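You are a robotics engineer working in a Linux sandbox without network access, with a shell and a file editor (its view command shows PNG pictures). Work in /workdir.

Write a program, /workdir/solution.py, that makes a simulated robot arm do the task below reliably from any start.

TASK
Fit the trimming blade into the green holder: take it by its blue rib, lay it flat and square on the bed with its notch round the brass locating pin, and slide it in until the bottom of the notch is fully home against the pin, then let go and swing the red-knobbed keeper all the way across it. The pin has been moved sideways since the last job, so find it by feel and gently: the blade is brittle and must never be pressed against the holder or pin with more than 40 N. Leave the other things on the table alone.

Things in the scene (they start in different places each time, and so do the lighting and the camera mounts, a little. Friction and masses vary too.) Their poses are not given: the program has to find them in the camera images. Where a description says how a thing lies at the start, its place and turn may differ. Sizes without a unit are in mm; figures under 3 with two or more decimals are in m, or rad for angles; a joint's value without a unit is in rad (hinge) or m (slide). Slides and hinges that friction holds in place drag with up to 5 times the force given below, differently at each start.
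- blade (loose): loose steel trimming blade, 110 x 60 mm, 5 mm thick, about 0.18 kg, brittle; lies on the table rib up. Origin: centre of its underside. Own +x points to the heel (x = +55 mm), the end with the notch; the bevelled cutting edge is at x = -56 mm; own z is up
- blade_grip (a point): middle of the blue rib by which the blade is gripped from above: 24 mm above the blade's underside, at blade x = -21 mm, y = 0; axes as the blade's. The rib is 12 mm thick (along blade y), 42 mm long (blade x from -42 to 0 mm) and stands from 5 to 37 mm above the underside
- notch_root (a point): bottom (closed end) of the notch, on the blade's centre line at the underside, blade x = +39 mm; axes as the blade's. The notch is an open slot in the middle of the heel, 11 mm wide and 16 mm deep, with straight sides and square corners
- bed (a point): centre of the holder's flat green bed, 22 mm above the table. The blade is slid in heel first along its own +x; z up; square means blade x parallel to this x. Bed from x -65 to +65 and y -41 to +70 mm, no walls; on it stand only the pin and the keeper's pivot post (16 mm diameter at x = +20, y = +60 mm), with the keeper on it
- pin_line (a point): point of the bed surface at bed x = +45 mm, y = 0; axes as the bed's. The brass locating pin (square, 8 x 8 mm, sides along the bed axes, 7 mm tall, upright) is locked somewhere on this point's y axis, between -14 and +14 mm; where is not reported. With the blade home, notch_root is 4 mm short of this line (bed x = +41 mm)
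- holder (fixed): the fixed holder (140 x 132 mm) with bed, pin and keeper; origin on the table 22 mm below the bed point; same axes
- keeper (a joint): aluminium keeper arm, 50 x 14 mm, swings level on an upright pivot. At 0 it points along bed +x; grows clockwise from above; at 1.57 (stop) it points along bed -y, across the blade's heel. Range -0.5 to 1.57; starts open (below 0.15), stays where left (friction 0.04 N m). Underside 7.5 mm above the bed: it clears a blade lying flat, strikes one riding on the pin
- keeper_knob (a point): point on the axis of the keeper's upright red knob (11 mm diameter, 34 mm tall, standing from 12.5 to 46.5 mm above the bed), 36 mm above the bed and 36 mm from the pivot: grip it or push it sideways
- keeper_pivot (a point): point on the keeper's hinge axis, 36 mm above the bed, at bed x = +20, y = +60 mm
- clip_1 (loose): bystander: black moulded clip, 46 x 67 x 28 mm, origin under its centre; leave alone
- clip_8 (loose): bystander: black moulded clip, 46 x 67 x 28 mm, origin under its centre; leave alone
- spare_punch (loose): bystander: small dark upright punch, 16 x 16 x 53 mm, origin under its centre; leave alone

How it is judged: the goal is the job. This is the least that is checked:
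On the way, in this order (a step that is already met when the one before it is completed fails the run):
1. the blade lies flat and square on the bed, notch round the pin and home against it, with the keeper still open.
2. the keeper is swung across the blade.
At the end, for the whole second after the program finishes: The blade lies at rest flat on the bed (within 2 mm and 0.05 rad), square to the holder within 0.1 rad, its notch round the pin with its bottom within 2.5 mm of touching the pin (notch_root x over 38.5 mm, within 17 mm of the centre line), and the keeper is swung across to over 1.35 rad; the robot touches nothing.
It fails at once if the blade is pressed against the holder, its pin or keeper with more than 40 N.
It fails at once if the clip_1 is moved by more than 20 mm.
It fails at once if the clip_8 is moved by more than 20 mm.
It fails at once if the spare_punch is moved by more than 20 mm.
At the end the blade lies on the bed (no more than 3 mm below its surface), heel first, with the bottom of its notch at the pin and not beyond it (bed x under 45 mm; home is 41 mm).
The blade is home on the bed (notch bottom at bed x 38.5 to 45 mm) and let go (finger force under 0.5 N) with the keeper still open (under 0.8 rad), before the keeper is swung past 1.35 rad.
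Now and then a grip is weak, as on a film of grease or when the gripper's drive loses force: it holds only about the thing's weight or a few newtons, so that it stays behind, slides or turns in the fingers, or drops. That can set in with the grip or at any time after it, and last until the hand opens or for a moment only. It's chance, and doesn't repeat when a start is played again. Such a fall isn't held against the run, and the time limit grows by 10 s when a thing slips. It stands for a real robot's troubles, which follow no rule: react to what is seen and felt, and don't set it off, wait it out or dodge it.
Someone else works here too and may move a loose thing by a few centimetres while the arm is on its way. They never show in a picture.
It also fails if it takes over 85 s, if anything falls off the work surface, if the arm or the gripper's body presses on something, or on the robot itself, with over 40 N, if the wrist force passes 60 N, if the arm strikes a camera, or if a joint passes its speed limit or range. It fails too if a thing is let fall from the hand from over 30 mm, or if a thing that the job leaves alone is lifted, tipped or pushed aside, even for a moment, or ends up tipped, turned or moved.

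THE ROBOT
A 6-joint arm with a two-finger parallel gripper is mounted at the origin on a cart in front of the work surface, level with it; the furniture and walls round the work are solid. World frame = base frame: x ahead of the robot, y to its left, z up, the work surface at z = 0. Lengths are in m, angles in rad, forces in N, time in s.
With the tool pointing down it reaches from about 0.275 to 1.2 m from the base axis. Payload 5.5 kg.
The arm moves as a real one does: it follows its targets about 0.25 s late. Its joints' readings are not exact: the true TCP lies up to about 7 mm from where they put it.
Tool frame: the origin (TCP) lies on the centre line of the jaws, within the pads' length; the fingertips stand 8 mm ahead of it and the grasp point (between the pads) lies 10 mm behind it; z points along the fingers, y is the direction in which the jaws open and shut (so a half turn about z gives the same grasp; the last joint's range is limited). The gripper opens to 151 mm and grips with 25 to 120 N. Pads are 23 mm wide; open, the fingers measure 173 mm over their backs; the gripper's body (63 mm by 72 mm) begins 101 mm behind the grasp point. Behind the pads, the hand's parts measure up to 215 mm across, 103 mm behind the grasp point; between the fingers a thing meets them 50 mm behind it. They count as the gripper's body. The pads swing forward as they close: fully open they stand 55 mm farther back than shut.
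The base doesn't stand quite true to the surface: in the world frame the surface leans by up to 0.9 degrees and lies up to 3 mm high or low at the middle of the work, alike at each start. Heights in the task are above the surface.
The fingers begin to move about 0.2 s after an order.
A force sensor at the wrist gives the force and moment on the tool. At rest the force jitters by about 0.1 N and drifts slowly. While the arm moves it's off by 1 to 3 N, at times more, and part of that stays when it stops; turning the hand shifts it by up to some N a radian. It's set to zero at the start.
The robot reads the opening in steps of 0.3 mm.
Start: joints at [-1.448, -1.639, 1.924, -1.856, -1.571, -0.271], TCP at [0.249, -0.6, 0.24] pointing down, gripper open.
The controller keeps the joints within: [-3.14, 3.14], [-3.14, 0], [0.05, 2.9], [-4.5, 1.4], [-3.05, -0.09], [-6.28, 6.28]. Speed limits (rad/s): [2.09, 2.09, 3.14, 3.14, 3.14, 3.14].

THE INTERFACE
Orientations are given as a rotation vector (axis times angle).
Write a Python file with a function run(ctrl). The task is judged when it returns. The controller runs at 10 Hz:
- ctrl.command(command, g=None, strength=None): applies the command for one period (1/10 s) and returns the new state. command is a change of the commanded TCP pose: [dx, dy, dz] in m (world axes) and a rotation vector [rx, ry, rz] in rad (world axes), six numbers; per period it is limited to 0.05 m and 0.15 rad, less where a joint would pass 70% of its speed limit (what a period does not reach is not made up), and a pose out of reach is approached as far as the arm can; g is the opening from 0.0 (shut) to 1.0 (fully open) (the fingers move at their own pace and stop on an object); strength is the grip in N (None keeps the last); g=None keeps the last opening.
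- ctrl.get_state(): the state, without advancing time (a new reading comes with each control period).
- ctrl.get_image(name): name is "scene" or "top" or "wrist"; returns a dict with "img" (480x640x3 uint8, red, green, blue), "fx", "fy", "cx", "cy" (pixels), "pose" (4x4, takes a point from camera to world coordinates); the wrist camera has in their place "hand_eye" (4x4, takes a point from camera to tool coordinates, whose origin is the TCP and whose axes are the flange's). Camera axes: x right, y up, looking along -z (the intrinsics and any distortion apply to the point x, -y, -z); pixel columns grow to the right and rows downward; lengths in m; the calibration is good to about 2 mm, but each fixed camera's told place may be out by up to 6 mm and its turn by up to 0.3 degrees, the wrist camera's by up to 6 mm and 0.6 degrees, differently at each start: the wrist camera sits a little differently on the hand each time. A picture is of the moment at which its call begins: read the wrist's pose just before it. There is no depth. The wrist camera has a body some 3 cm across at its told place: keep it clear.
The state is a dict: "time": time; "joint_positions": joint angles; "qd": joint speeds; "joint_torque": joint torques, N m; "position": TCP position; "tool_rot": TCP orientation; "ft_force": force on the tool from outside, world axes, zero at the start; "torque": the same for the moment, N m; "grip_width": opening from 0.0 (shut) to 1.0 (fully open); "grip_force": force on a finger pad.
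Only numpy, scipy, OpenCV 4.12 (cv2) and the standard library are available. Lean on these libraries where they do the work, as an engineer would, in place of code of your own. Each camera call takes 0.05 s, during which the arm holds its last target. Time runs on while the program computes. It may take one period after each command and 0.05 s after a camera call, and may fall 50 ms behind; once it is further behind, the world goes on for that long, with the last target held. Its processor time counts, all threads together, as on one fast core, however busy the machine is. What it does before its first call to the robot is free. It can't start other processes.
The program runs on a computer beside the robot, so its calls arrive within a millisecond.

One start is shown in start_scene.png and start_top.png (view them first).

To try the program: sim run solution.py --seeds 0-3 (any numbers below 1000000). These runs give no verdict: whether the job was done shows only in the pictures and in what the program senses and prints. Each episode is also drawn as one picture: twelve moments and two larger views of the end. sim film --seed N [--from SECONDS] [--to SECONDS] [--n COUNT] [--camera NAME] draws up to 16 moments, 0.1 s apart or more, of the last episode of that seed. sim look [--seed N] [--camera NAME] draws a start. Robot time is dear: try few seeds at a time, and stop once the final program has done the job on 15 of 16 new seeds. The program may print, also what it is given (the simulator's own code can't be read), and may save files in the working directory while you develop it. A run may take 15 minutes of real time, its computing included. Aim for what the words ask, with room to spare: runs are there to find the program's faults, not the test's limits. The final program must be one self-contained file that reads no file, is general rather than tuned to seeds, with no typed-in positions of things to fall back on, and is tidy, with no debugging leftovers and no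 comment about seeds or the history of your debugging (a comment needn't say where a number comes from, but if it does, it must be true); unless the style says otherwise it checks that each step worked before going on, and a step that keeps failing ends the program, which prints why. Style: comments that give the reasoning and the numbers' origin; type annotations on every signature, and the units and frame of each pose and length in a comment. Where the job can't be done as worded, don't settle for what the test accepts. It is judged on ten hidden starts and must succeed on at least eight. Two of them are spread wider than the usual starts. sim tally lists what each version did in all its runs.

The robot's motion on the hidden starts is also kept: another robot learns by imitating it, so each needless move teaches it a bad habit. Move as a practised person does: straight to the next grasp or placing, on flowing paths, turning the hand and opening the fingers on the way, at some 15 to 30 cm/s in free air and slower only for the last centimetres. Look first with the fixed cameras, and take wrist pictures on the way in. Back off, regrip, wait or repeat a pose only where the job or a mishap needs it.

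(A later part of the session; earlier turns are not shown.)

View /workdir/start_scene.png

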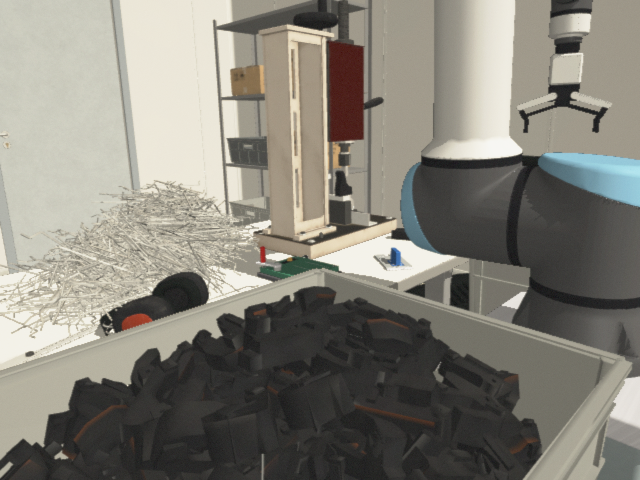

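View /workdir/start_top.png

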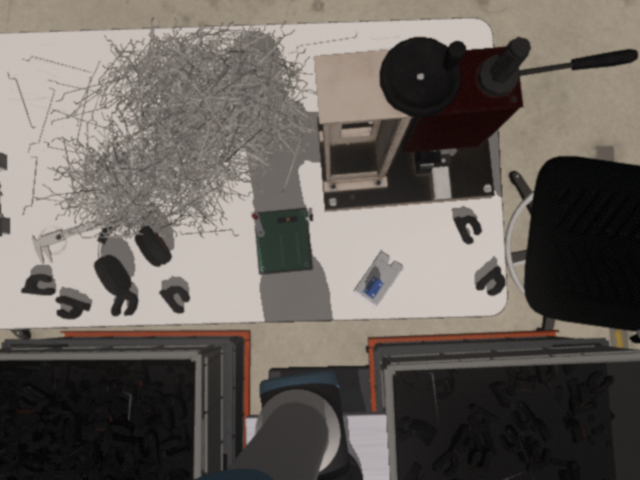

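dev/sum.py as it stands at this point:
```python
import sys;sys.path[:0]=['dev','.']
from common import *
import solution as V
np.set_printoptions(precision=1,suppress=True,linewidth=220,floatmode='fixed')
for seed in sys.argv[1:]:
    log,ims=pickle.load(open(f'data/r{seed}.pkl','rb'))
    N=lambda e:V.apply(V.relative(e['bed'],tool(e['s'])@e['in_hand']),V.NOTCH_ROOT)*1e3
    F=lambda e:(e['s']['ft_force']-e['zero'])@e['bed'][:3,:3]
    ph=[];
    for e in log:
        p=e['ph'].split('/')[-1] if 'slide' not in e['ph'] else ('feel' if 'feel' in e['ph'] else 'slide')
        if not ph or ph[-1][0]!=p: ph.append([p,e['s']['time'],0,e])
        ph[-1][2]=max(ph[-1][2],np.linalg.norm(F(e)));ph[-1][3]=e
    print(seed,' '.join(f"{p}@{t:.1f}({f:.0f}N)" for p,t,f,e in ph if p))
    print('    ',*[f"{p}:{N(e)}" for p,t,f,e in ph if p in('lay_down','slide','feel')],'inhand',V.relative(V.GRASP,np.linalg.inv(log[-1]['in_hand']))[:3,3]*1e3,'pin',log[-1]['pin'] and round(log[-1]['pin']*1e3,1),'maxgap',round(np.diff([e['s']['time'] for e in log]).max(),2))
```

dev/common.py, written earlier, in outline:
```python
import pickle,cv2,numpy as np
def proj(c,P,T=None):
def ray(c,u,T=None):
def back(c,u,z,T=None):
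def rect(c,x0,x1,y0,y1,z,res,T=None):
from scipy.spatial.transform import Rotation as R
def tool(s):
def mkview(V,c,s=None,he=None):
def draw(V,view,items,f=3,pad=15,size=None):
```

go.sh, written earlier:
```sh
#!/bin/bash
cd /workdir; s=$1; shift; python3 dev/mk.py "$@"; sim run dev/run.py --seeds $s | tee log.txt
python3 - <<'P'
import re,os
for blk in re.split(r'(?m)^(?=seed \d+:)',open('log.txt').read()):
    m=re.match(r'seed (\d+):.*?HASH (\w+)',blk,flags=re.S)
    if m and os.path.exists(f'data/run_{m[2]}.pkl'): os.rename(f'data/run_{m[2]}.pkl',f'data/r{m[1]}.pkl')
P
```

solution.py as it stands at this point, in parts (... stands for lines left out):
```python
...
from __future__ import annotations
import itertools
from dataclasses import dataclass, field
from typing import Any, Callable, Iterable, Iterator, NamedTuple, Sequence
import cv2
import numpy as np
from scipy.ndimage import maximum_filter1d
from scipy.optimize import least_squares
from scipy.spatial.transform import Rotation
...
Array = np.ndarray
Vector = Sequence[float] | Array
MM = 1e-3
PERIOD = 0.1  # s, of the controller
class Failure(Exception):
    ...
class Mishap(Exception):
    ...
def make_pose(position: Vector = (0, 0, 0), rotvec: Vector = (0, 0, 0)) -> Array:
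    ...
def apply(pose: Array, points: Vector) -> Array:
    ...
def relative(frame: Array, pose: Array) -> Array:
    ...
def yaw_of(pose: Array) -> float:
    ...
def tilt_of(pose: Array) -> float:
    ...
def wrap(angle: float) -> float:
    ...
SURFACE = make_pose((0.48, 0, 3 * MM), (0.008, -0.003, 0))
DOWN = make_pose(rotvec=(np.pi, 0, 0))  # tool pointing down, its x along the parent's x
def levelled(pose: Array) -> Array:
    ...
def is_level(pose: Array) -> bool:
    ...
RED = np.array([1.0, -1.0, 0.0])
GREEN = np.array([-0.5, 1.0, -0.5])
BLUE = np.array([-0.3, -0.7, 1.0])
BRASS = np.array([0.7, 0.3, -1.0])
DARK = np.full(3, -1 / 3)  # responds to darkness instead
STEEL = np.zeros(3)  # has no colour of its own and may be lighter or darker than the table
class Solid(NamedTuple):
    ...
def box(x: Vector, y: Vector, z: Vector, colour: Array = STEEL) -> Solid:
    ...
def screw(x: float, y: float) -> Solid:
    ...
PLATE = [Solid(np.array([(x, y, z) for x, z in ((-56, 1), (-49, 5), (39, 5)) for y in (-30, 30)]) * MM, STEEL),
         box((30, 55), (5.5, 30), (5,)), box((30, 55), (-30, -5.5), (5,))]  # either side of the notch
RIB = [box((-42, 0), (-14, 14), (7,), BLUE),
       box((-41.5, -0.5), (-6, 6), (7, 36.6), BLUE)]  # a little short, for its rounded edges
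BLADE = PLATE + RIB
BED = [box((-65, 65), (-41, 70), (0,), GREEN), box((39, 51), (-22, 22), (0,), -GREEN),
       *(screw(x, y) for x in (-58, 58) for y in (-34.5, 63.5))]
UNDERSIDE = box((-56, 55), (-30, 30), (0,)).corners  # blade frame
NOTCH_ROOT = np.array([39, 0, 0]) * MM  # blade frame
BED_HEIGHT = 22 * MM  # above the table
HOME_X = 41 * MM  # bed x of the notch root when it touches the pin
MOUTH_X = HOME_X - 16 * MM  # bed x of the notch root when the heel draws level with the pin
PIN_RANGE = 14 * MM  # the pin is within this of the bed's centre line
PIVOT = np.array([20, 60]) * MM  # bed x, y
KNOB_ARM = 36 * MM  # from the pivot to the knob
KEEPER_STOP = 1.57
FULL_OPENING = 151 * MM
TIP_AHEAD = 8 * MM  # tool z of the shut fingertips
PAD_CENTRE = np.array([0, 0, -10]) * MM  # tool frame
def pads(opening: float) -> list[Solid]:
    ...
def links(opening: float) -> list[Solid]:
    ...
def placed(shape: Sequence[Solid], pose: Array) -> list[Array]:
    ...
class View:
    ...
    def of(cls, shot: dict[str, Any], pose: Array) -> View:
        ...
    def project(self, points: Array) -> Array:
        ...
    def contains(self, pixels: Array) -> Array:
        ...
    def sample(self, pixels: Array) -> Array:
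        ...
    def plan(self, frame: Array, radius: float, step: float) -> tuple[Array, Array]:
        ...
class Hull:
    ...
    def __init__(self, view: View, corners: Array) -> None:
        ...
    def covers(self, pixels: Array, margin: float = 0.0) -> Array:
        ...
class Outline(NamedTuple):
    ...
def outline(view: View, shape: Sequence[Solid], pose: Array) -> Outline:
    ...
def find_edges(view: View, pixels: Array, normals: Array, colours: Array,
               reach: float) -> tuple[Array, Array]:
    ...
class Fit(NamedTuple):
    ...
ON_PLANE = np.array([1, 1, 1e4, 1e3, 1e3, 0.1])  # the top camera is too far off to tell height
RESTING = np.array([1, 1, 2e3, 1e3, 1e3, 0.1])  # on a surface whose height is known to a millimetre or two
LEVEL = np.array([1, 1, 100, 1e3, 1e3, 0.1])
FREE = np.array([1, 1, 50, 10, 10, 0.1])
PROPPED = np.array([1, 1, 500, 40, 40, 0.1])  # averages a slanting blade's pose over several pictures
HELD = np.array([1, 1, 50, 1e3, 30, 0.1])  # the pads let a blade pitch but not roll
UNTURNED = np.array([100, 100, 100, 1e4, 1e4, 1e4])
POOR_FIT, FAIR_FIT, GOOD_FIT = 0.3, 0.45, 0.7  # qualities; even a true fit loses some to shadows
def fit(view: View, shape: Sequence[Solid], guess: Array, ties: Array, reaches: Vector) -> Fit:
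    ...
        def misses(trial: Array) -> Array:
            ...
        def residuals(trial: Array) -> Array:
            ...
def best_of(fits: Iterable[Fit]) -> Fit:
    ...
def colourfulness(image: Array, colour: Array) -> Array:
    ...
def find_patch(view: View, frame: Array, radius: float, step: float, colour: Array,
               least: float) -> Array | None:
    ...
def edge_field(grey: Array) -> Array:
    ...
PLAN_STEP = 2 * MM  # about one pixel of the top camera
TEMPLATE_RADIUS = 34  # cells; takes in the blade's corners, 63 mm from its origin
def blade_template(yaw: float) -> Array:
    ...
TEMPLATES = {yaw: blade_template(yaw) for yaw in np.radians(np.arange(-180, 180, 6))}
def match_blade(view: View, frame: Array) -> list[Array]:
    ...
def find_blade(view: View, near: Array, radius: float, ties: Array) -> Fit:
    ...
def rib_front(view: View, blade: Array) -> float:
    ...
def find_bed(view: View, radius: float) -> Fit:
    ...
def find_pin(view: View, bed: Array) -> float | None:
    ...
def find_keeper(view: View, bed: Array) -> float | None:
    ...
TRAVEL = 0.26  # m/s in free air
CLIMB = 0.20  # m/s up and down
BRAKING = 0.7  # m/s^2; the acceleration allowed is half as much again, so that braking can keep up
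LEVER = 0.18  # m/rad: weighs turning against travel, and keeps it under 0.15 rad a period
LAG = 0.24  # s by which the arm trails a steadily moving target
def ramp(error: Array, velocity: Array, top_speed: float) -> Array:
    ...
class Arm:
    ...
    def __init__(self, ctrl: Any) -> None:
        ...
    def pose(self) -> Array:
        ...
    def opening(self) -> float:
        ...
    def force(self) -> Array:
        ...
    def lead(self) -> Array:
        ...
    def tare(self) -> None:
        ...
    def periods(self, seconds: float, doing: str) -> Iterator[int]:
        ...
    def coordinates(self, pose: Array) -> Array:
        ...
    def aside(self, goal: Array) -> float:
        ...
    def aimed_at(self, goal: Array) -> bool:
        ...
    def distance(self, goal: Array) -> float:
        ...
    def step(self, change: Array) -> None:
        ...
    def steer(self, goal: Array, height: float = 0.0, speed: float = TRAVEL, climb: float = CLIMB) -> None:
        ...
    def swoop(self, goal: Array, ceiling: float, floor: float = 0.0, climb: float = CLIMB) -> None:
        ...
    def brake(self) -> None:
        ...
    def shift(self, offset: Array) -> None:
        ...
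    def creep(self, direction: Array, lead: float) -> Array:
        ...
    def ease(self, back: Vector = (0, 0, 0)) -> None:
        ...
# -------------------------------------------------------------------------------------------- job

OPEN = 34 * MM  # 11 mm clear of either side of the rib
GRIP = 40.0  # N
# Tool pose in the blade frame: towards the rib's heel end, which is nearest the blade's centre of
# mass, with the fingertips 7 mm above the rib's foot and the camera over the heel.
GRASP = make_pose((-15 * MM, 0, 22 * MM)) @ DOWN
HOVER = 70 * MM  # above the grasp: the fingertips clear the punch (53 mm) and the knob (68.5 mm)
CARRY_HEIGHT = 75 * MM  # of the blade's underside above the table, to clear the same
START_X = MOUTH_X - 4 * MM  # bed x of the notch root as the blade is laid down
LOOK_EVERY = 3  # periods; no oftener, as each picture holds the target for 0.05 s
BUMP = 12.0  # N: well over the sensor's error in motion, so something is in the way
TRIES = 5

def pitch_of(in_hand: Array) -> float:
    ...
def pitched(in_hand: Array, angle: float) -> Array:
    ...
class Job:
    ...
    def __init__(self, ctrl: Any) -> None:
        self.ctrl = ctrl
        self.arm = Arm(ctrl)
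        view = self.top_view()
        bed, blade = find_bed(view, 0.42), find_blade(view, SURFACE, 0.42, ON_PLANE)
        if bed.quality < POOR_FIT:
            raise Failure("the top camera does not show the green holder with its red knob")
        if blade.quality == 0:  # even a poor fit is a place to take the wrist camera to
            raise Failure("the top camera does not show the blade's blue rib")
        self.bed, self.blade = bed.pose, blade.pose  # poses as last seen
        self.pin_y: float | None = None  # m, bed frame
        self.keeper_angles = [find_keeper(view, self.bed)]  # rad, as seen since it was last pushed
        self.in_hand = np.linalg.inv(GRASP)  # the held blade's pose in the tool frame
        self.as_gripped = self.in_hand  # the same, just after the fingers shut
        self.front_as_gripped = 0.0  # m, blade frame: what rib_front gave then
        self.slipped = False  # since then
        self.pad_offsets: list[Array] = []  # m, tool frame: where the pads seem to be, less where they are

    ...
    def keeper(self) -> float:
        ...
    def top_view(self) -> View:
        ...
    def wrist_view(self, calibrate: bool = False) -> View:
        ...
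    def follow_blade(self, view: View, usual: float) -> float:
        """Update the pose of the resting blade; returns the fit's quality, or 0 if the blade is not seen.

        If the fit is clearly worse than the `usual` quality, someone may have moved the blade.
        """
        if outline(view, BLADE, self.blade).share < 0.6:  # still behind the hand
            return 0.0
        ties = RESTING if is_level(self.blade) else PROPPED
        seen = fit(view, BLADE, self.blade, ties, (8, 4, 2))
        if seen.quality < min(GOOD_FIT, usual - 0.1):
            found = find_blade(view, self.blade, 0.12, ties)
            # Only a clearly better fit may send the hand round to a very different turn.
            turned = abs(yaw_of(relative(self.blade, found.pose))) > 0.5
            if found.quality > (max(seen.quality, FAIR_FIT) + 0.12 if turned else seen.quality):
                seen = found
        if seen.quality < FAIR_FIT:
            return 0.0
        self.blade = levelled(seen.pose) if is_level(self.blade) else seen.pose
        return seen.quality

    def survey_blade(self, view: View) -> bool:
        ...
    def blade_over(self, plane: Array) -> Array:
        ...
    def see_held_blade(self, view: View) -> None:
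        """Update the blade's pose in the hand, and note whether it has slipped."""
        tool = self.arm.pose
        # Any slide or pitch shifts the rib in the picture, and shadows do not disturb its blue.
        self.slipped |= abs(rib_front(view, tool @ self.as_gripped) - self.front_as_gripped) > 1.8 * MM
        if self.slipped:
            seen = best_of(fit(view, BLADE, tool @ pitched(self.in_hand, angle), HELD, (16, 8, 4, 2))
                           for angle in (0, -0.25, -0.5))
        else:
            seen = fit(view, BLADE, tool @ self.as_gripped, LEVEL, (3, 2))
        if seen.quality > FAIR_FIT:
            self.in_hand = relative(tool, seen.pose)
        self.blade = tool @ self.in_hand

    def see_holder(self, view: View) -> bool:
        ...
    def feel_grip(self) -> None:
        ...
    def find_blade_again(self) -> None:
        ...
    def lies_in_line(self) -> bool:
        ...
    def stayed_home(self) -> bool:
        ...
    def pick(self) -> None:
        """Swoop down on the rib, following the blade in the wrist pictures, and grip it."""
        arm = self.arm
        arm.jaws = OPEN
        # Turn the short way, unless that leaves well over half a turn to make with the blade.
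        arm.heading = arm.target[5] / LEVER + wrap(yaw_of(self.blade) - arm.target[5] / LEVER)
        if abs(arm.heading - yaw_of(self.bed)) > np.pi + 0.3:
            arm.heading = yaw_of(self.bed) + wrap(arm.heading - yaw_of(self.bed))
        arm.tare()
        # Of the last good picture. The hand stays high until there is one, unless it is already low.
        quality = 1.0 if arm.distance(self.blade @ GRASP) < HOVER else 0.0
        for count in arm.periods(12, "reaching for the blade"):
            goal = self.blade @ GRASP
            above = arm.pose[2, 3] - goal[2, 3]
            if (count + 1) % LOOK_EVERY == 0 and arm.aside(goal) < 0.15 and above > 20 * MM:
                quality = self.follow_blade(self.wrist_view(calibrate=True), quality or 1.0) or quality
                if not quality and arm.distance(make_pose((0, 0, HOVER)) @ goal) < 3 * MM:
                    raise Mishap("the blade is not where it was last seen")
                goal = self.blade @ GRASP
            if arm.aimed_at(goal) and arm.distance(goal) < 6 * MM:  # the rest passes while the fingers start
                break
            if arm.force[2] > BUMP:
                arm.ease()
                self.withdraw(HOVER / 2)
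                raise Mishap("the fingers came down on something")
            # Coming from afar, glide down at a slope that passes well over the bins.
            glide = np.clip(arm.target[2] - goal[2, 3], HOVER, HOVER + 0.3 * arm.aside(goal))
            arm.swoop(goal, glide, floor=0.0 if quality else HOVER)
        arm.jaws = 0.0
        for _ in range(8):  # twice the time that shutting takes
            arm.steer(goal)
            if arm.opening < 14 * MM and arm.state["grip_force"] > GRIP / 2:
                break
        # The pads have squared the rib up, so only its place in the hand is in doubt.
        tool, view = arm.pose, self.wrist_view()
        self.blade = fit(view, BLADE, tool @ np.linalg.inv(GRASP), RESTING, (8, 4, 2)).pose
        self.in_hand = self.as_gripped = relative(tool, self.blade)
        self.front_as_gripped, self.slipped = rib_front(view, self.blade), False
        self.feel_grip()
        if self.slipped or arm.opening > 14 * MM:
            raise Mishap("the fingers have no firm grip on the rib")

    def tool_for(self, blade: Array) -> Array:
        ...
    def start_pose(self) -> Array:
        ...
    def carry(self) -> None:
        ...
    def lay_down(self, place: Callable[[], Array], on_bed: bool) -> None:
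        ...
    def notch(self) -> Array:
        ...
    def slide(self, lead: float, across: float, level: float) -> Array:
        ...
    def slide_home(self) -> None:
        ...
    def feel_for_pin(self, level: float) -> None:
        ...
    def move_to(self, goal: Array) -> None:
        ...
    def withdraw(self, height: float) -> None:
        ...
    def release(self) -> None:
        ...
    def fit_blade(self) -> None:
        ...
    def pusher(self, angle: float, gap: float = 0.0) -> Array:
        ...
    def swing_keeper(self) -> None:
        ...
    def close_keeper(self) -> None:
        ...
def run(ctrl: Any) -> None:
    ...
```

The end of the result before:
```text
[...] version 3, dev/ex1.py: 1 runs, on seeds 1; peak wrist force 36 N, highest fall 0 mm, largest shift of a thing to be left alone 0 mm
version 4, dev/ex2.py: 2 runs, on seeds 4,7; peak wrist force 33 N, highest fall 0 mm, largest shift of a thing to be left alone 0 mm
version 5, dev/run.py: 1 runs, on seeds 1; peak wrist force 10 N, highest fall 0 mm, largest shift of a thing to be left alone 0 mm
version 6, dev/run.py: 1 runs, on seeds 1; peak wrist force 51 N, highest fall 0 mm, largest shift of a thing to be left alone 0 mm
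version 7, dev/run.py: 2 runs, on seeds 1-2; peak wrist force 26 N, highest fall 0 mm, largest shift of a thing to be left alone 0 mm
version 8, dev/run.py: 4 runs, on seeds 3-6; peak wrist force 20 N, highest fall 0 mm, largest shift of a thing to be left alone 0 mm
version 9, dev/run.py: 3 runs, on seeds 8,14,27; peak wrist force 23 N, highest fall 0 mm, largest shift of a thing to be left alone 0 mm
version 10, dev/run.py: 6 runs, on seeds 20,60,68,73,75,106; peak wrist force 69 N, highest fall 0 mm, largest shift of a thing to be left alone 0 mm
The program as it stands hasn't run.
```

```bash
cd /workdir && dev/go.sh 68,60,140 && python3 dev/sum.py 68 60 140
```

```text
seed 68: ran (44.99 s, 3.24 s of it while the program computed)
  peaks (forces smoothed over 0.04 s; joint_speed as a share of its limit): {'wrist_N': 17.21, 'joint_speed': 0.2}; upsets: ['blade was moved 26 mm at 1.8 s']
  printed:
    8.2 s: the blade slipped in the fingers and was set down
    16.4 s: the blade slipped in the fingers and was set down
    24.6 s: the blade slipped in the fingers and was set down
    33.8 s: the blade slipped in the fingers and was set down
    41.6 s: the blade slipped in the fingers and was set down
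    stopped: the blade is not home after 5 tries
    HASH ff4d56 bed [ 105.3 -309.   -22. ] yaw -0.079 pin None off [ 1.6 -0.  -3.1] 5
seed 60: stopped at 3.93 s: the force at the wrist passed 60 N (3.93 s, 0.56 s of it while the program computed)
  peaks (forces smoothed over 0.04 s; joint_speed as a share of its limit): {'wrist_N': 67.97, 'joint_speed': 0.23}
  printed:
    Traceback (most recent call last):
      File "/workdir/dev/run.py", line 1099, in run
        try: _run(spy)
             ~~~~^^^^^
      File "/workdir/dev/run.py", line 1064, in run
        job.fit_blade()
        ~~~~~~~~~~~~~^^
      File "/workdir/dev/run.py", line 982, in fit_blade
        self.pick()
        ~~~~~~~~~^^
      File "/workdir/dev/run.py", line 784, in pick
        arm.ease()
        ~~~~~~~~^^
      File "/workdir/dev/run.py", line 574, in ease
        self.shift(np.asarray(back) - self.lead)
        ~~~~~~~~~~^^^^^^^^^^^^^^^^^^^^^^^^^^^^^^
      File "/workdir/dev/run.py", line 562, in shift
        self.step(np.r_[offset, 0, 0, 0])
        ~~~~~~~~~^^^^^^^^^^^^^^^^^^^^^^^^
      File "/workdir/dev/run.py", line 531, in step
        self.state = self.ctrl.command(np.r_[change[:3], (new * old.inv()).as_rotvec()],
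                     ~~~~~~~~~~~~~~~~~^^^^^^^^^^^^^^^^^^^^^^^^^^^^^^^^^^^^^^^^^^^^^^^^^^
      File "/workdir/dev/run.py", line 1087, in command
        r=s.c.command(c,g,st);j=s.job
    Over: ended
    HASH d45dfc bed [  98.2 -185.7  -22. ] yaw -1.308 pin None off [ 5.5  3.7 -1.9] 4
seed 140: ran (18.32 s, 0.17 s of it while the program computed)
  peaks (forces smoothed over 0.04 s; joint_speed as a share of its limit): {'wrist_N': 16.02, 'joint_speed': 0.47}; upsets: ['blade was moved 17 mm at 2.7 s']
  printed:
    done: notch root at bed x = 41.5 mm, keeper at 1.58 rad
    HASH 7568b4 bed [41.5 -8.4  1. ] yaw 0.003 pin -0.00873931623931624 off [ 1.1 -1.7 -2.9] 4
seed 60 drawn, picture: /workdir/pics/film_165_60.png
seed 68 drawn, picture: /workdir/pics/film_165_68.png
seed 140 drawn, picture: /workdir/pics/film_165_140.png
3 run
68 pick@0.3(8N) carry@4.1(4N) lay_down@4.6(7N) release@8.3(6N) move_to@9.0(3N) pick@10.4(9N) carry@12.3(4N) lay_down@12.7(9N) release@16.5(8N) move_to@17.1(3N) pick@18.6(9N) carry@20.4(4N) lay_down@20.8(10N) release@24.6(9N) move_to@25.3(3N) pick@27.1(8N) carry@28.9(3N) lay_down@29.3(10N) release@33.9(9N) move_to@34.6(3N) pick@36.3(7N) carry@38.1(4N) lay_down@38.6(20N) release@41.7(16N) move_to@42.3(3N)
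     lay_down:[ 102.8 -307.4  -23.1] lay_down:[ 104.8 -307.1  -22.8] lay_down:[ 106.5 -309.2  -22.6] lay_down:[ 106.6 -309.1  -22.5] lay_down:[ 105.2 -310.3  -25.3] inhand [-3.1 -1.3  6.4] pin None maxgap 0.51
60 pick@0.3(91N)
     inhand [0.0 0.0 0.0] pin None maxgap 0.26
140 pick@0.3(8N) carry@5.0(4N) lay_down@5.4(8N) slide@8.9(19N) release@11.8(13N) swing_keeper@12.2(8N) move_to@16.3(4N)
     lay_down:[21.2 -9.4  0.8] slide:[41.3 -9.2  1.3] inhand [ 0.5 -0.0 -1.4] pin -9.0 maxgap 0.22
```

```bash
cd /workdir && python3 dev/show.py 60
```

View /workdir/m.png

```text
  IMG0  | bed [ 2.8 -9.6 22.0] [16.9  0.0 -0.0] q0.84 | blade [ 131.1 -126.9    0.0] [-59.8   0.0  -0.0] q0.65 | blade [139.1 -83.6   0.0] [41.2  0.0  0.0] q0.61 | blade [105.4 -73.1  -0.0] [113.5   0.0  -0.0] q0.47 | blade [ 108.2 -110.9    0.0] [-145.7    0.0    0.0] q0.44
0.28 pick               [ 249.6 -600.0  240.0] -67 lead [ 5.9  8.2 -0.0] F [-0.1 -0.2  0.1] w150.9 0N n [-388.5 -549.2  198.8] p-0.0 None -0.26
0.38 pick               [ 251.8 -597.0  240.0] -67 lead [16.1 22.2  0.0] F [-0.8 -0.2 -0.5] w150.9 0N n [-385.5 -547.0  198.8] p-0.0 None -0.26
0.48 pick               [ 257.9 -589.0  240.0] -67 lead [25.4 35.1 -0.0] F [-0.7 -0.4  0.1] w141.1 0N n [-377.3 -541.0  198.7] p-0.0 None -0.26
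0.58 pick               [ 267.9 -575.6  240.1] -67 lead [30.6 42.7 -0.1] F [ 0.1 -0.7 -0.3] w127.1 0N n [-363.6 -531.1  198.6] p-0.0 None -0.26
0.68 pick               [ 280.6 -558.5  240.1] -67 lead [33.2 46.7 -0.1] F [-0.4 -1.2 -0.4] w109.8 0N n [-346.2 -518.5  198.5] p-0.0 None -0.26
0.78 pick               [ 294.8 -539.6  240.2] -66 lead [34.3 48.7 -0.2] F [0.8 0.1 1.0] w89.7 0N n [-326.8 -504.4  198.4] p-0.0 None -0.26
0.88 pick               [ 309.6 -519.6  240.1] -66 lead [34.8 49.7 -5.7] F [ 1.6 -0.3  0.5] w72.6 0N n [-306.5 -489.5  198.0] p-0.0 None -0.26
0.98 pick               [ 324.7 -499.2  238.3] -66 lead [ 35.0  50.3 -11.4] F [-0.2 -0.0 -0.2] w56.7 0N n [-285.9 -474.4  196.0] p-0.0 None -0.26
1.08 pick               [ 339.9 -478.4  234.1] -66 lead [ 35.1  50.5 -14.9] F [ 0.8  0.8 -0.2] w40.5 0N n [-265.0 -458.9  191.6] p-0.0 None -0.26
1.18 pick               [ 355.2 -457.5  228.2] -65 lead [ 35.1  50.6 -16.8] F [ 1.0  1.0 -1.5] w34.1 0N n [-244.0 -443.4  185.5] p-0.0 None -0.26
1.28 pick               [ 370.5 -436.6  221.4] -65 lead [ 35.1  50.7 -17.8] F [-0.4  0.7  0.8] w34.1 0N n [-223.0 -427.8  178.4] p-0.0 None -0.26
1.38 pick               [ 385.8 -415.6  214.0] -65 lead [ 35.1  50.8 -18.2] F [1.4 0.6 1.3] w34.1 0N n [-202.0 -412.2  170.8] p-0.0 None -0.26
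1.48 pick               [ 401.1 -394.7  206.4] -64 lead [ 35.1  50.8 -18.4] F [ 0.6  0.2 -0.6] w34.1 0N n [-181.0 -396.7  163.0] p-0.0 None -0.26
1.58 pick               [ 416.3 -373.7  198.7] -64 lead [ 35.1  50.9 -18.5] F [-0.3  1.3 -0.5] w34.1 0N n [-160.0 -381.1  155.1] p-0.0 None -0.26
1.68 pick               [ 431.7 -352.8  191.0] -64 lead [ 35.1  51.0 -18.6] F [ 1.1 -1.4  0.8] w34.1 0N n [-139.0 -365.5  147.2] p-0.0 None -0.26
1.78 pick               [ 446.9 -331.8  183.2] -63 lead [ 35.2  51.0 -18.6] F [0.2 0.1 1.1] w34.1 0N n [-118.0 -349.9  139.1] p-0.0 None -0.26
1.88 pick               [ 462.2 -310.9  175.4] -63 lead [ 35.2  51.0 -18.6] F [-0.0  1.4  1.2] w34.1 0N n [ -97.1 -334.3  131.1] p-0.0 None -0.26
1.98 pick               [ 477.5 -290.0  167.6] -63 lead [ 35.2  51.1 -18.6] F [-0.4  0.4  0.7] w34.1 0N n [ -76.1 -318.7  123.1] p-0.0 None -0.26
2.08 pick               [ 492.7 -269.0  159.9] -62 lead [ 35.2  51.1 -18.6] F [ 0.9 -0.8  0.6] w34.1 0N n [ -55.1 -303.1  115.1] p-0.0 None -0.26
2.18 pick               [ 508.0 -248.1  152.1] -62 lead [ 35.3  51.2 -18.7] F [-0.3  0.8  1.2] w34.1 0N n [ -34.1 -287.5  107.1] p-0.0 None -0.26
  IMG1  | pads [ 5.5  3.7 -1.6] q0.78 | blade [ 131.5 -127.0   -0.0] [-55.6  -0.0  -0.0] q0.30 | blade [114.7 -80.5   0.0] [100.0   0.0  -0.0] q0.27 | blade [ 119.1 -105.5   -0.0] [-76.2  -0.0  -0.0] q0.21 | blade [145.4 -97.0   0.0] [19.0 -0.0  0.0] q0.47 | blade [  94.5 -120.9   -0.0] [-148.2   -0.0   -0.0] q0.34
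2.44 pick               [ 536.8 -206.9  137.0] -61 lead [ 21.8  31.1 -11.4] F [-0.3 -0.3  0.5] w34.1 0N n [   5.9 -256.5   91.6] p-0.0 None -0.26
2.54 pick               [ 545.6 -195.0  132.6] -61 lead [ 28.2  40.1 -14.8] F [-0.5  1.1  0.3] w34.1 0N n [  18.0 -247.6   87.0] p-0.0 None -0.26
2.64 pick               [ 557.1 -179.5  126.9] -61 lead [ 30.4  43.4 -16.8] F [-1.0  0.1  1.4] w34.1 0N n [  33.7 -236.1   81.1] p-0.0 None -0.26
  IMG2  | pads [ 5.6  3.7 -2.2] q0.69 | blade [ 131.5 -127.0    0.0] [-60.1   0.0  -0.0] q0.19 | blade [134.2 -99.4   0.0] [9.1 0.0 0.0] q0.28 | blade [ 98.3 -83.6  -0.0] [128.0   0.0  -0.0] q0.26 | blade [ 123.5 -118.0   -0.0] [-61.1   0.0  -0.0] q0.30 | blade [  77.7 -117.3   -0.0] [-149.0   -0.0   -0.0] q0.07
2.90 pick               [ 581.6 -145.0  113.4] -60 lead [ 15.5  22.1 -10.7] F [-0.9  0.7  0.5] w34.1 0N n [  67.7 -210.2   67.3] p-0.0 None -0.26
3.00 pick               [ 588.0 -136.3  109.2] -60 lead [ 14.7  20.9 -14.3] F [ 0.2  0.2 -0.4] w34.1 0N n [  76.3 -203.8   63.0] p-0.0 None -0.26
3.10 pick               [ 594.1 -127.7  103.9] -60 lead [ 9.4 13.6 -9.4] F [0.8 0.5 0.2] w34.1 0N n [  84.8 -197.4   57.6] p-0.0 None -0.26
  IMG3  | pads [ 5.1  3.7 -0.5] q0.78 | blade [ 130.2 -125.6   -0.0] [-58.0   0.0  -0.0] q0.51 | blade [141.2 -91.3  -0.0] [30.1  0.0  0.0] q0.62 | blade [ 129.1 -126.9    0.0] [-61.2  -0.0  -0.0] q0.48 | blade [113.8 -87.1  -0.0] [115.7  -0.0   0.0] q0.25 | blade [  98.9 -116.6   -0.0] [-147.9    0.0   -0.0] q0.40
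3.36 pick               [ 601.8 -116.5   95.8] -60 lead [  0.3   3.4 -12.3] F [0.6 0.8 0.8] w34.1 0N n [  95.7 -188.8   49.3] p-0.0 None -0.26
3.46 pick               [ 602.6 -115.0   91.2] -59 lead [ -0.4   2.0 -27.7] F [ 1.1 -1.1  0.6] w34.1 0N n [  97.3 -187.6   44.8] p-0.0 None -0.26
3.56 pick               [ 602.8 -114.2   81.0] -59 lead [ -0.6   1.2 -37.5] F [-0.2 -0.6  1.7] w34.1 0N n [  98.2 -186.8   34.6] p-0.0 None -0.26
  IMG4  | pads [ 5.5  3.6 -4.4] q0.69 | blade [ 129.9 -126.8    0.0] [-56.2   0.0  -0.0] q0.38 | blade [ 123.6 -106.6    0.0] [15.5 -0.0  0.0] q0.20 | blade [  90.2 -122.6   -0.0] [-149.1   -0.0    0.0] q0.25 | blade [ 129.1 -127.5   -0.0] [-58.2  -0.0  -0.0] q0.43 | blade [ 97.6 -77.5  -0.0] [121.8   0.0   0.0] q0.24
3.81 pick               [ 602.3 -113.2   51.6] -58 lead [ -0.1   0.2 -21.3] F [1.0 0.2 0.2] w34.1 0N n [  98.3 -185.8    5.1] p-0.0 None -0.26
3.91 pick               [ 603.8 -113.7   44.7] -58 lead [ -1.7   0.6 -20.3] F [-14.7  12.1  88.8] w34.1 45N n [  99.8 -186.8   -1.6] p-0.0 None -0.26
```

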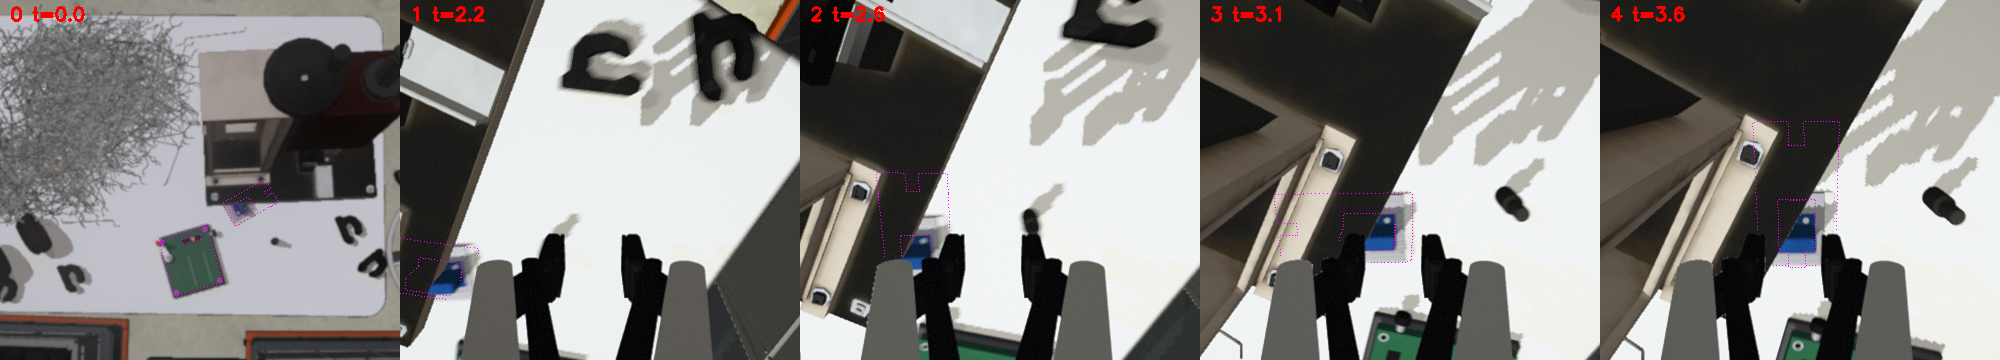

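```bash
cd /workdir && python3 dev/show.py 68 2.5 6 | cut -c1-330; cat > dev/front.py <<'E'
import sys;sys.path[:0]=['dev','.']
from common import *
import solution as V
for seed in sys.argv[1:]:
    log,ims=pickle.load(open(f'data/r{seed}.pkl','rb'))
    out=[]
    for im in ims[1:]:
        if im['s']['grip_width']*151<14 and im['s']['grip_width']*151>8 and im['fits']:
            k,p,q,vp,bl,re=im['fits'][0]
            if k!='blade': continue
            v=V.View.of(im['c'],vp)
            out.append(f"{im['s']['time']:.1f}:{V.rib_front(v,p)*1e3:.1f}/q{q:.2f}")
    print(seed,*out[:7])
E
python3 dev/front.py 68 140 20 73 106 8 14 27 3 4 5 6
```

View /workdir/m.png

```text
2.56 pick               [ 567.4 -257.1  121.7] -16 lead [ 27.5  37.3 -16.1] F [-0.2 -1.3  1.1] w34.1 0N n [  57.2 -361.8   76.5] p-0.0 None -0.36
2.66 pick               [ 579.0 -242.0  115.3] -13 lead [ 23.2  31.7 -16.0] F [0.1 0.3 0.7] w34.1 0N n [  70.6 -345.5   69.9] p-0.0 None -0.36
  IMG3  | pads [ 1.6 -0.0 -2.5] q0.79 | blade [ 140.9 -207.5    0.1] [-7.7  0.0  0.0] q0.82
2.81 pick               [ 592.9 -223.5  105.7] -10 lead [ 13.0  17.8 -23.3] F [ 0.1  0.9 -0.4] w34.1 0N n [  86.6 -325.7   60.2] p-0.0 None -0.36
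2.91 pick               [ 599.1 -215.8   96.8] -9 lead [  6.9  10.1 -34.5] F [2.3 1.0 0.6] w34.1 0N n [  93.6 -317.4   51.2] p-0.0 None -0.36
3.01 pick               [ 602.8 -211.0   83.5] -8 lead [  3.1   5.3 -41.1] F [1.6 0.6 0.5] w34.1 0N n [  97.8 -312.3   37.8] p-0.0 None -0.36
  IMG4  | pads [-1.8 -1.2  0.8] q0.02 | blade [ 138.1 -207.6    0.1] [-6.4 -0.0  0.0] q0.04 | blade [ 206.0 -262.7    0.1] [82.6 -0.0 -0.0] q0.19 | blade [ 216.1 -273.9    0.1] [-110.4   -0.0    0.0] q0.11 | blade [ 251.5 -256.9    0.1] [ 2.5 -0.0  0.0] q0.10
3.27 pick               [ 605.5 -206.5   50.5] -8 lead [  0.4   0.8 -21.1] F [ 0.2  0.3 -0.3] w34.1 0N n [ 100.8 -307.7    4.8] p-0.0 None -0.36
3.37 pick               [ 605.9 -206.2   42.2] -8 lead [  0.0   0.5 -18.4] F [1.5 0.0 0.4] w34.1 0N n [ 101.3 -307.4   -3.5] p-0.0 None -0.36
3.47 pick               [ 605.9 -205.9   34.4] -8 lead [  0.0   0.2 -10.6] F [ 0.9 -0.3 -1.4] w34.1 0N n [ 101.3 -307.1  -11.3] p-0.0 None -0.36
3.57 pick               [ 605.9 -205.8   29.2] -8 lead [ 0.1  0.1 -5.4] F [-0.4  0.5  0.3] w34.1 0N n [ 101.2 -307.0  -16.6] p-0.0 None -0.36
3.67 pick               [ 605.9 -205.7   26.4] -8 lead [ 0.0  0.0 -2.6] F [ 0.3  0.3 -0.3] w34.1 0N n [ 101.2 -307.0  -19.3] p-0.0 None -0.36
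3.77 pick               [ 605.9 -205.7   25.0] -8 lead [ 0.1 -0.0 -1.2] F [ 0.1  0.1 -0.1] w34.1 0N n [ 101.2 -307.0  -20.7] p-0.0 None -0.36
3.87 pick               [ 606.0 -205.7   24.4] -8 lead [-0.0 -0.0 -0.6] F [ 0.5  0.5 -0.2] w19.6 0N n [ 101.3 -307.0  -21.3] p-0.0 None -0.36
3.97 pick               [ 606.3 -206.0   24.5] -8 lead [-0.4  0.3 -0.7] F [-1.5  1.2  7.8] w9.8 41N n [ 101.7 -307.3  -21.2] p-0.0 None -0.36
  IMG5  | blade [ 142.6 -208.3    0.9] [-7.1 -0.0 -0.0] q0.14
4.12 carry              [ 606.3 -205.9   24.7] -8 lead [ 0.0 -0.1  9.6] F [ 0.8 -0.3 -1.1] w9.8 40N n [ 103.0 -307.4  -20.9] p-0.0 None -0.36
4.22 carry              [ 605.8 -205.6   27.6] -8 lead [ 0.6 -0.4 26.7] F [ 0.2  0.1 -3.6] w9.8 40N n [ 102.4 -307.0  -18.1] p-0.0 None -0.36
4.32 carry              [ 605.9 -205.7   37.0] -8 lead [ 0.4 -0.3 37.3] F [ 0.4 -0.5 -3.4] w9.8 40N n [ 102.6 -307.0   -8.7] p-0.0 None -0.36
4.42 carry              [ 606.3 -205.9   51.3] -8 lead [ 0.1 -0.0 38.3] F [ 0.2 -0.7 -3.7] w9.8 40N n [ 103.0 -307.2    5.6] p-0.0 None -0.36
  IMG6  | blade [ 135.6 -208.5   16.8] [-8.7 -0.3  0.0] q0.25 | blade [ 135.7 -208.3   21.6] [-8.8 10.4 -0.2] q0.26 | blade [ 131.8 -205.8   34.1] [-6.3 31.9  0.7] q0.22
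4.57 carry/lay_down     [ 606.8 -206.2   73.1] -8 lead [-0.4  0.3 21.3] F [1.1 0.4 3.3] w9.8 40N n [ 103.6 -307.4   27.5] p-0.0 None -0.36
4.67 carry/lay_down     [ 606.7 -206.2   82.5] -8 lead [-0.4  0.2  6.1] F [-0.6  0.5  3.9] w9.8 40N n [ 103.6 -307.3   36.9] p-0.0 None -0.36
  IMG7  | blade [ 142.6 -207.8   59.0] [-7.6  0.5 -0.0] q0.40 | blade [ 141.9 -206.7   62.0] [-7.7 14.2 -0.0] q0.29 | blade [ 129.8 -207.4   74.9] [-4.5 28.5  1.5] q0.26
4.82 carry/lay_down     [ 606.5 -206.1   87.3] -8 lead [-0.2  0.1 -5.3] F [-0.2  0.4  2.5] w9.8 40N n [ 103.4 -307.1   41.7] p-0.0 None -0.36
4.92 carry/lay_down     [ 606.5 -206.0   85.9] -8 lead [ -0.1   0.0 -10.5] F [0.3 0.2 2.1] w9.8 40N n [ 103.3 -307.0   40.2] p-0.0 None -0.36
5.02 carry/lay_down     [ 606.4 -206.0   81.9] -8 lead [ -0.0   0.0 -13.3] F [-0.4  1.0  2.1] w9.8 40N n [ 103.3 -307.0   36.3] p-0.0 None -0.36
  IMG8  | blade [ 142.1 -207.4   57.9] [-7.7  0.8 -0.0] q0.76 | blade [ 141.6 -207.5   60.9] [-6.7 12.1  0.3] q0.76 | blade [ 128.2 -205.5   73.2] [-7.8 27.7 -0.0] q0.34
5.17 carry/lay_down     [ 606.3 -205.9   74.3] -8 lead [  0.3  -0.6 -12.3] F [-0.5  0.9  1.1] w9.8 40N n [ 102.3 -306.9   27.8] p0.8 None -0.36
5.27 carry/lay_down     [ 606.4 -206.1   69.2] -8 lead [  0.2  -0.4 -13.9] F [0.1 0.6 0.8] w9.8 40N n [ 102.4 -307.0   22.7] p0.8 None -0.36
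5.37 carry/lay_down     [ 606.5 -206.3   63.5] -7 lead [  0.1  -0.2 -14.8] F [-0.9  0.2  1.3] w9.8 40N n [ 102.5 -307.0   16.9] p0.8 None -0.36
  IMG9  | blade [ 141.6 -207.9   38.3] [-6.8  0.7  0.0] q0.82 | blade [ 141.3 -208.0   41.1] [-5.9 11.3  0.3] q0.81 | blade [ 128.2 -206.6   40.3] [-1.5 30.5  2.9] q0.41
5.52 carry/lay_down     [ 606.5 -206.3   54.8] -7 lead [  0.6   0.1 -12.8] F [-0.3  0.7  1.7] w9.8 40N n [ 102.1 -306.8    7.1] p0.7 None -0.36
5.62 carry/lay_down     [ 606.7 -206.3   49.5] -7 lead [  0.4   0.0 -14.1] F [-0.3  1.4  1.1] w9.8 40N n [ 102.3 -306.9    1.8] p0.7 None -0.36
5.72 carry/lay_down     [ 606.9 -206.2   43.7] -7 lead [  0.2   0.0 -10.9] F [ 0.8 -0.9  2.2] w9.8 40N n [ 102.4 -307.0   -4.0] p0.7 None -0.36
  IMG10  | blade [ 135.4 -208.1   15.0] [-8.5  0.7 -0.0] q0.14 | blade [ 127.4 -207.8   -2.5] [-6.6 13.4  0.2] q0.25 | blade [ 126.8 -206.5   17.5] [-9.4 30.9 -1.0] q0.21
5.87 carry/lay_down     [ 606.9 -206.1   37.1] -8 lead [ 0.2 -0.1 -4.3] F [-0.2  0.2  1.5] w9.8 40N n [ 102.4 -307.1  -10.6] p0.7 None -0.36
5.97 carry/lay_down     [ 606.9 -206.1   34.8] -8 lead [ 0.2 -0.1 -2.0] F [-0.5  0.4  1.7] w9.8 40N n [ 102.4 -307.1  -12.9] p0.7 None -0.36
68 4.0:inf/q0.14 4.4:-0.5/q0.25 4.7:inf/q0.40 5.0:0.0/q0.76 5.4:0.0/q0.82 5.7:-0.5/q0.14 6.1:-10.0/q0.17
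140 4.8:0.5/q0.86 5.3:0.0/q0.86 5.8:-0.5/q0.97 6.5:0.0/q0.95 7.1:0.0/q0.99 7.5:0.0/q0.98 7.8:0.0/q0.98
20 4.2:-0.5/q0.83 4.7:-0.5/q0.91 5.2:-0.5/q0.95 5.9:-0.5/q0.94 6.2:-0.5/q0.91 6.6:0.0/q0.95 6.9:0.0/q0.96
73 4.4:0.0/q0.82 4.8:-0.5/q0.93 5.4:-0.5/q0.92 6.0:0.0/q0.98 6.4:0.0/q0.95 6.8:0.0/q0.99 7.1:0.0/q0.89
106 3.9:0.0/q0.61 4.3:-0.5/q0.73 4.8:-0.5/q0.98 5.5:-0.5/q0.95 5.8:0.0/q0.96 6.2:0.0/q0.96 6.5:0.0/q0.78
8 4.2:0.0/q0.87 4.6:-0.5/q0.92 5.2:-0.5/q0.91 5.8:-0.5/q0.96 6.5:-0.5/q0.97 7.1:-0.5/q0.94 7.5:0.0/q0.98
14 5.2:0.0/q0.84 5.7:-0.5/q0.90 6.2:0.0/q0.98 6.9:-0.5/q0.99 7.5:-0.5/q0.98 8.2:-0.5/q0.98 8.5:0.0/q0.99
27 3.2:0.0/q0.96 3.6:-0.5/q0.94 4.2:-0.5/q0.93 4.5:-0.5/q0.88 4.9:0.0/q0.99 5.2:0.0/q0.96 5.6:0.0/q0.52
3 3.8:0.0/q0.96 4.2:0.0/q0.94 4.5:0.0/q0.95 4.8:0.0/q0.94 5.2:0.0/q0.91 5.5:0.0/q0.88 5.9:0.0/q0.89
4 3.7:0.0/q0.95 4.2:-0.5/q0.92 4.4:0.0/q0.92 4.8:0.0/q0.89 5.1:0.0/q0.92 5.5:0.0/q0.97 5.8:0.0/q0.97
5 5.7:0.0/q0.94 6.2:-0.5/q0.96 6.4:-0.5/q0.95 6.8:0.0/q0.93 7.1:-0.5/q0.96 7.5:-0.5/q0.92 7.8:-0.5/q0.94
6 3.6:-0.5/q0.87 3.8:-0.5/q0.95 6.1:-0.5/q0.93 6.6:-0.5/q0.82 6.8:-0.5/q0.93 7.2:-0.5/q0.85 7.5:-0.5/q0.87
```

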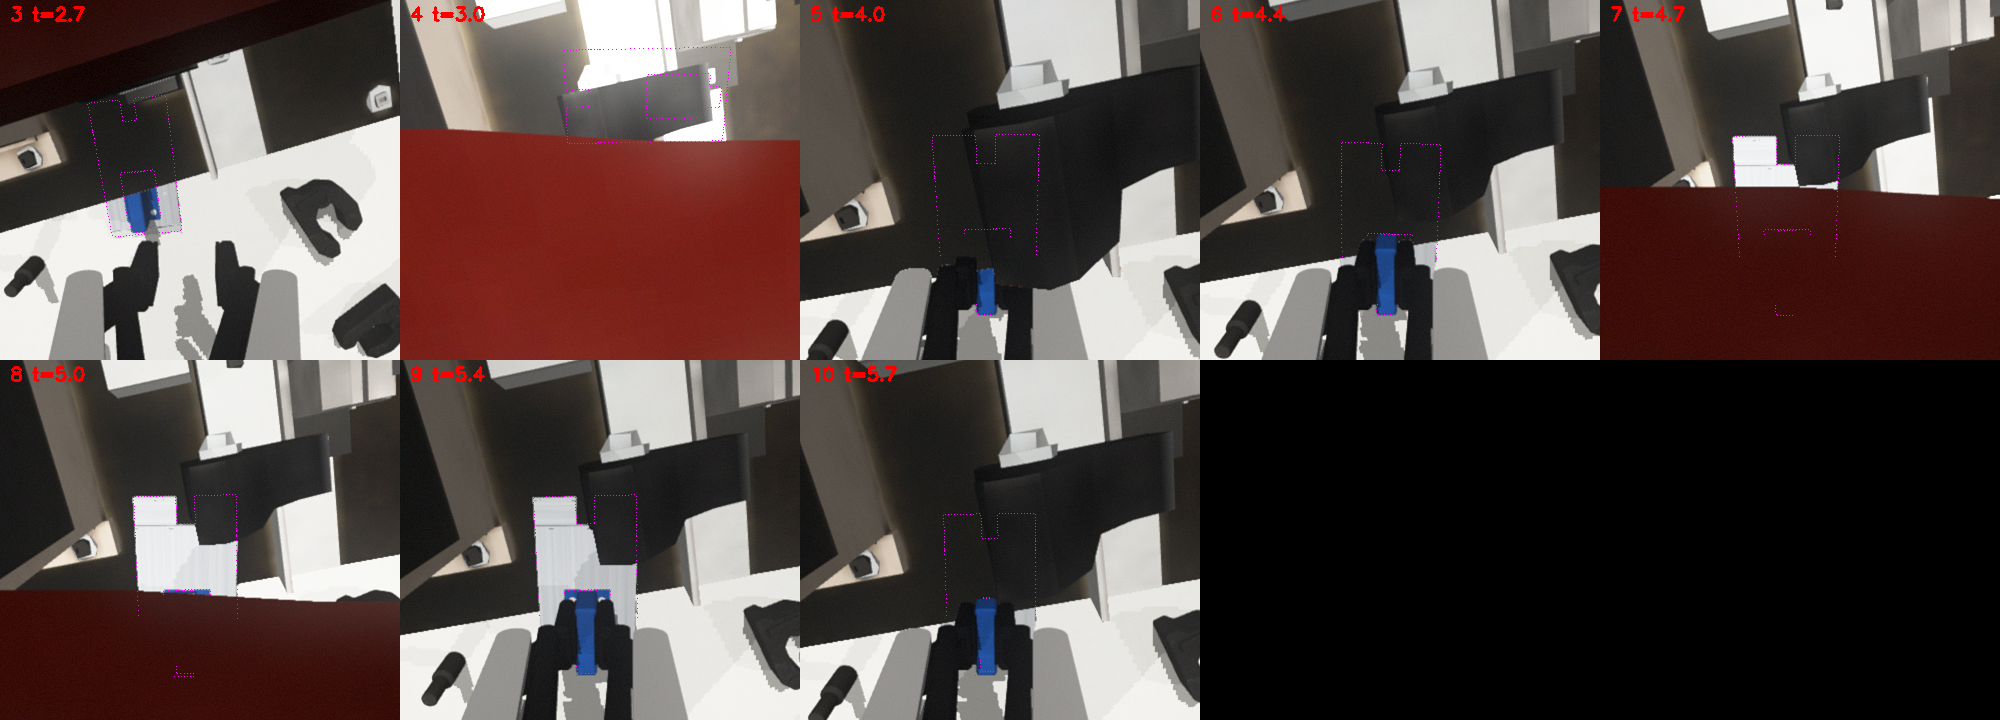

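```bash
cd /workdir && python3 - <<'E'
import pickle,sys
sys.path[:0]=['dev','.']
for seed in [1,2,3,4,5,6,8,14,27,20,73,106,68,140]:
    log,ims=pickle.load(open(f'data/r{seed}.pkl','rb'))
    o=[]
    for im in ims[1:]:
        if im['s']['grip_width']*151<14: break
        q=[f[2] for f in im['fits'] if f[0]=='blade']
        o.append(f"{im['s']['position'][2]*1e3:.0f}:{max(q):.2f}" if q else '-')
    print(seed,*o)
E
```

```text
1 162:0.91 136:0.96 115:0.94 73:0.88
2 178:0.74 160:0.68 150:0.68 121:0.76 76:0.84 33:0.88
3 179:0.00 155:0.85 134:0.84 113:0.92 71:0.95
4 160:0.93 135:0.96 112:0.94 68:0.94
5 172:0.00 148:0.53 130:0.91 130:0.95 129:0.96 114:0.95 77:0.97 34:0.96
6 169:0.88 145:0.82 121:0.82 92:0.89 44:0.92
8 159:0.56 135:0.33 111:0.64 92:0.67 50:0.67
14 143:0.54 119:0.62 85:0.61 38:0.62
27 159:0.89 - 111:0.97 77:0.95 33:0.91
20 163:0.93 139:0.90 117:0.90 83:0.89 36:0.88
73 162:0.90 138:0.93 114:0.91 76:0.90 33:0.79
106 - 120:0.83 96:0.73 49:0.88
68 159:0.73 136:0.81 115:0.82 83:0.19
140 150:0.99 126:0.88 101:0.86 52:0.85
```

```bash
cd /workdir && python3 - <<'E'
t=open('solution.py').read()
def rep(a,b):
    global t
    assert t.count(a)==1,a
    t=t.replace(a,b)
rep("(max(seen.quality, FAIR_FIT) + 0.12 if turned else seen.quality)","(max(seen.quality, 0.5) + 0.08 if turned else seen.quality)")
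rep('''        # Any slide or pitch shifts the rib in the picture, and shadows do not disturb its blue.
        self.slipped |= abs(rib_front(view, tool @ self.as_gripped) - self.front_as_gripped) > 1.8 * MM
        if self.slipped:
            seen = best_of(fit(view, BLADE, tool @ pitched(self.in_hand, angle), HELD, (16, 8, 4, 2))
                           for angle in (0, -0.25, -0.5))
        else:
            seen = fit(view, BLADE, tool @ self.as_gripped, LEVEL, (3, 2))
        if seen.quality > FAIR_FIT:
            self.in_hand = relative(tool, seen.pose)
''','''        # Any slide or pitch moves the blue's end off blade x = 0, and shadows do not. A thing in the
        # way can seem to, so a slip counts only once the whole blade is found to have moved.
        suspect = self.slipped or abs(rib_front(view, tool @ self.as_gripped)) > 2 * MM
        if suspect:
            seen = best_of(fit(view, BLADE, tool @ pitched(self.in_hand, angle), HELD, (16, 8, 4, 2))
                           for angle in (0, -0.25, -0.5))
        else:
            seen = fit(view, BLADE, tool @ self.as_gripped, LEVEL, (3, 2))
        if seen.quality > FAIR_FIT:
            self.in_hand = relative(tool, seen.pose)
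            moved = apply(self.in_hand, NOTCH_ROOT) - apply(self.as_gripped, NOTCH_ROOT)
            self.slipped |= suspect and np.linalg.norm(moved) > 3 * MM
''')
rep('''        self.front_as_gripped = 0.0  # m, blade frame: what rib_front gave then
''','')
rep('''        tool, view = arm.pose, self.wrist_view()
        self.blade = fit(view, BLADE, tool @ np.linalg.inv(GRASP), RESTING, (8, 4, 2)).pose
        self.in_hand = self.as_gripped = relative(tool, self.blade)
        self.front_as_gripped, self.slipped = rib_front(view, self.blade), False
        self.feel_grip()
''','''        tool = arm.pose
        seen = fit(self.wrist_view(), BLADE, tool @ np.linalg.inv(GRASP), RESTING, (8, 4, 2))
        self.as_gripped = relative(tool, seen.pose) if seen.quality > FAIR_FIT else np.linalg.inv(GRASP)
        self.in_hand, self.slipped = self.as_gripped, False
        self.feel_grip()
''')
rep('''            arm.swoop(goal, glide, floor=0.0 if quality else HOVER)
''','''            climb = CLIMB
            if 0 < quality < GOOD_FIT and above > RIB_TOP - 4 * MM:
                # In doubt, a fingertip may meet the rib's top: brake so as to pass it at 15 mm/s.
                room = max(arm.target[2] - goal[2, 3] - RIB_TOP - 8 * MM, 0)
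                climb = min(0.015 + 3 * room, CLIMB)
            arm.swoop(goal, glide, 0.0 if quality else HOVER, climb)
''')
rep('''HOVER = 70 * MM''','''RIB_TOP = 23 * MM  # above the grasp: the fingertips are level with the top of the rib
HOVER = 70 * MM''')
rep("and above > 20 * MM:","and above > RIB_TOP:")
open('solution.py','w').write(t)
E
dev/go.sh 68,60 && python3 dev/sum.py 68 60
```

```text
seed 68: ran (19.25 s, 0.75 s of it while the program computed)
  peaks (forces smoothed over 0.04 s; joint_speed as a share of its limit): {'wrist_N': 12.49, 'joint_speed': 0.38}; upsets: ['blade was moved 26 mm at 1.8 s']
  printed:
    4.2 s: the grip was weak and the blade stayed behind
    done: notch root at bed x = 41.7 mm, keeper at 1.57 rad
    HASH ff4d56 bed [41.7  3.   0.6] yaw 0.0 pin 0.0031940425531914907 off [ 1.7 -0.  -2.9] 4
seed 60: stopped at 11.81 s: the force at the wrist passed 60 N (11.81 s, 2.14 s of it while the program computed)
  peaks (forces smoothed over 0.04 s; joint_speed as a share of its limit): {'wrist_N': 67.77, 'joint_speed': 0.23}
  printed:
    Traceback (most recent call last):
      File "/workdir/dev/run.py", line 1107, in run
        try: _run(spy)
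             ~~~~^^^^^
      File "/workdir/dev/run.py", line 1072, in run
        job.fit_blade()
        ~~~~~~~~~~~~~^^
      File "/workdir/dev/run.py", line 990, in fit_blade
        self.pick()
        ~~~~~~~~~^^
      File "/workdir/dev/run.py", line 797, in pick
        arm.swoop(goal, glide, 0.0 if quality else HOVER, climb)
        ~~~~~~~~~^^^^^^^^^^^^^^^^^^^^^^^^^^^^^^^^^^^^^^^^^^^^^^^
      File "/workdir/dev/run.py", line 551, in swoop
        self.steer(goal, height, TRAVEL if clear else 0.0, climb)
        ~~~~~~~~~~^^^^^^^^^^^^^^^^^^^^^^^^^^^^^^^^^^^^^^^^^^^^^^^
      File "/workdir/dev/run.py", line 541, in steer
        self.step(velocity * PERIOD)
        ~~~~~~~~~^^^^^^^^^^^^^^^^^^^
      File "/workdir/dev/run.py", line 531, in step
        self.state = self.ctrl.command(np.r_[change[:3], (new * old.inv()).as_rotvec()],
                     ~~~~~~~~~~~~~~~~~^^^^^^^^^^^^^^^^^^^^^^^^^^^^^^^^^^^^^^^^^^^^^^^^^^
      File "/workdir/dev/run.py", line 1095, in command
        r=s.c.command(c,g,st);j=s.job
    Over: ended
    6.0 s: the fingers came down on something
    9.1 s: the fingers came down on something
    10.8 s: the fingers came down on something
    HASH d45dfc bed [  99.5 -190.1  -22. ] yaw -1.315 pin None off [ 5.3  3.7 -2.1] 5
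seed 60 drawn, picture: /workdir/pics/film_167_60.png
seed 68 drawn, picture: /workdir/pics/film_167_68.png
2 run
68 pick@0.3(8N) carry@4.1(2N) release@4.4(2N) pick@5.1(6N) carry@6.3(4N) lay_down@6.8(13N) slide@9.9(15N) release@12.6(10N) swing_keeper@12.9(9N) move_to@17.2(4N)
     lay_down:[21.6  3.1  0.1] slide:[41.1  2.9 -1.0] inhand [ 0.3 -0.2 -2.0] pin 2.9 maxgap 0.47
60 pick@0.3(28N) move_to@5.5(10N) pick@6.5(36N) move_to@8.6(14N) pick@9.6(59N) move_to@10.3(24N) pick@11.3(1N)
     inhand [0.0 0.0 0.0] pin None maxgap 0.48
```

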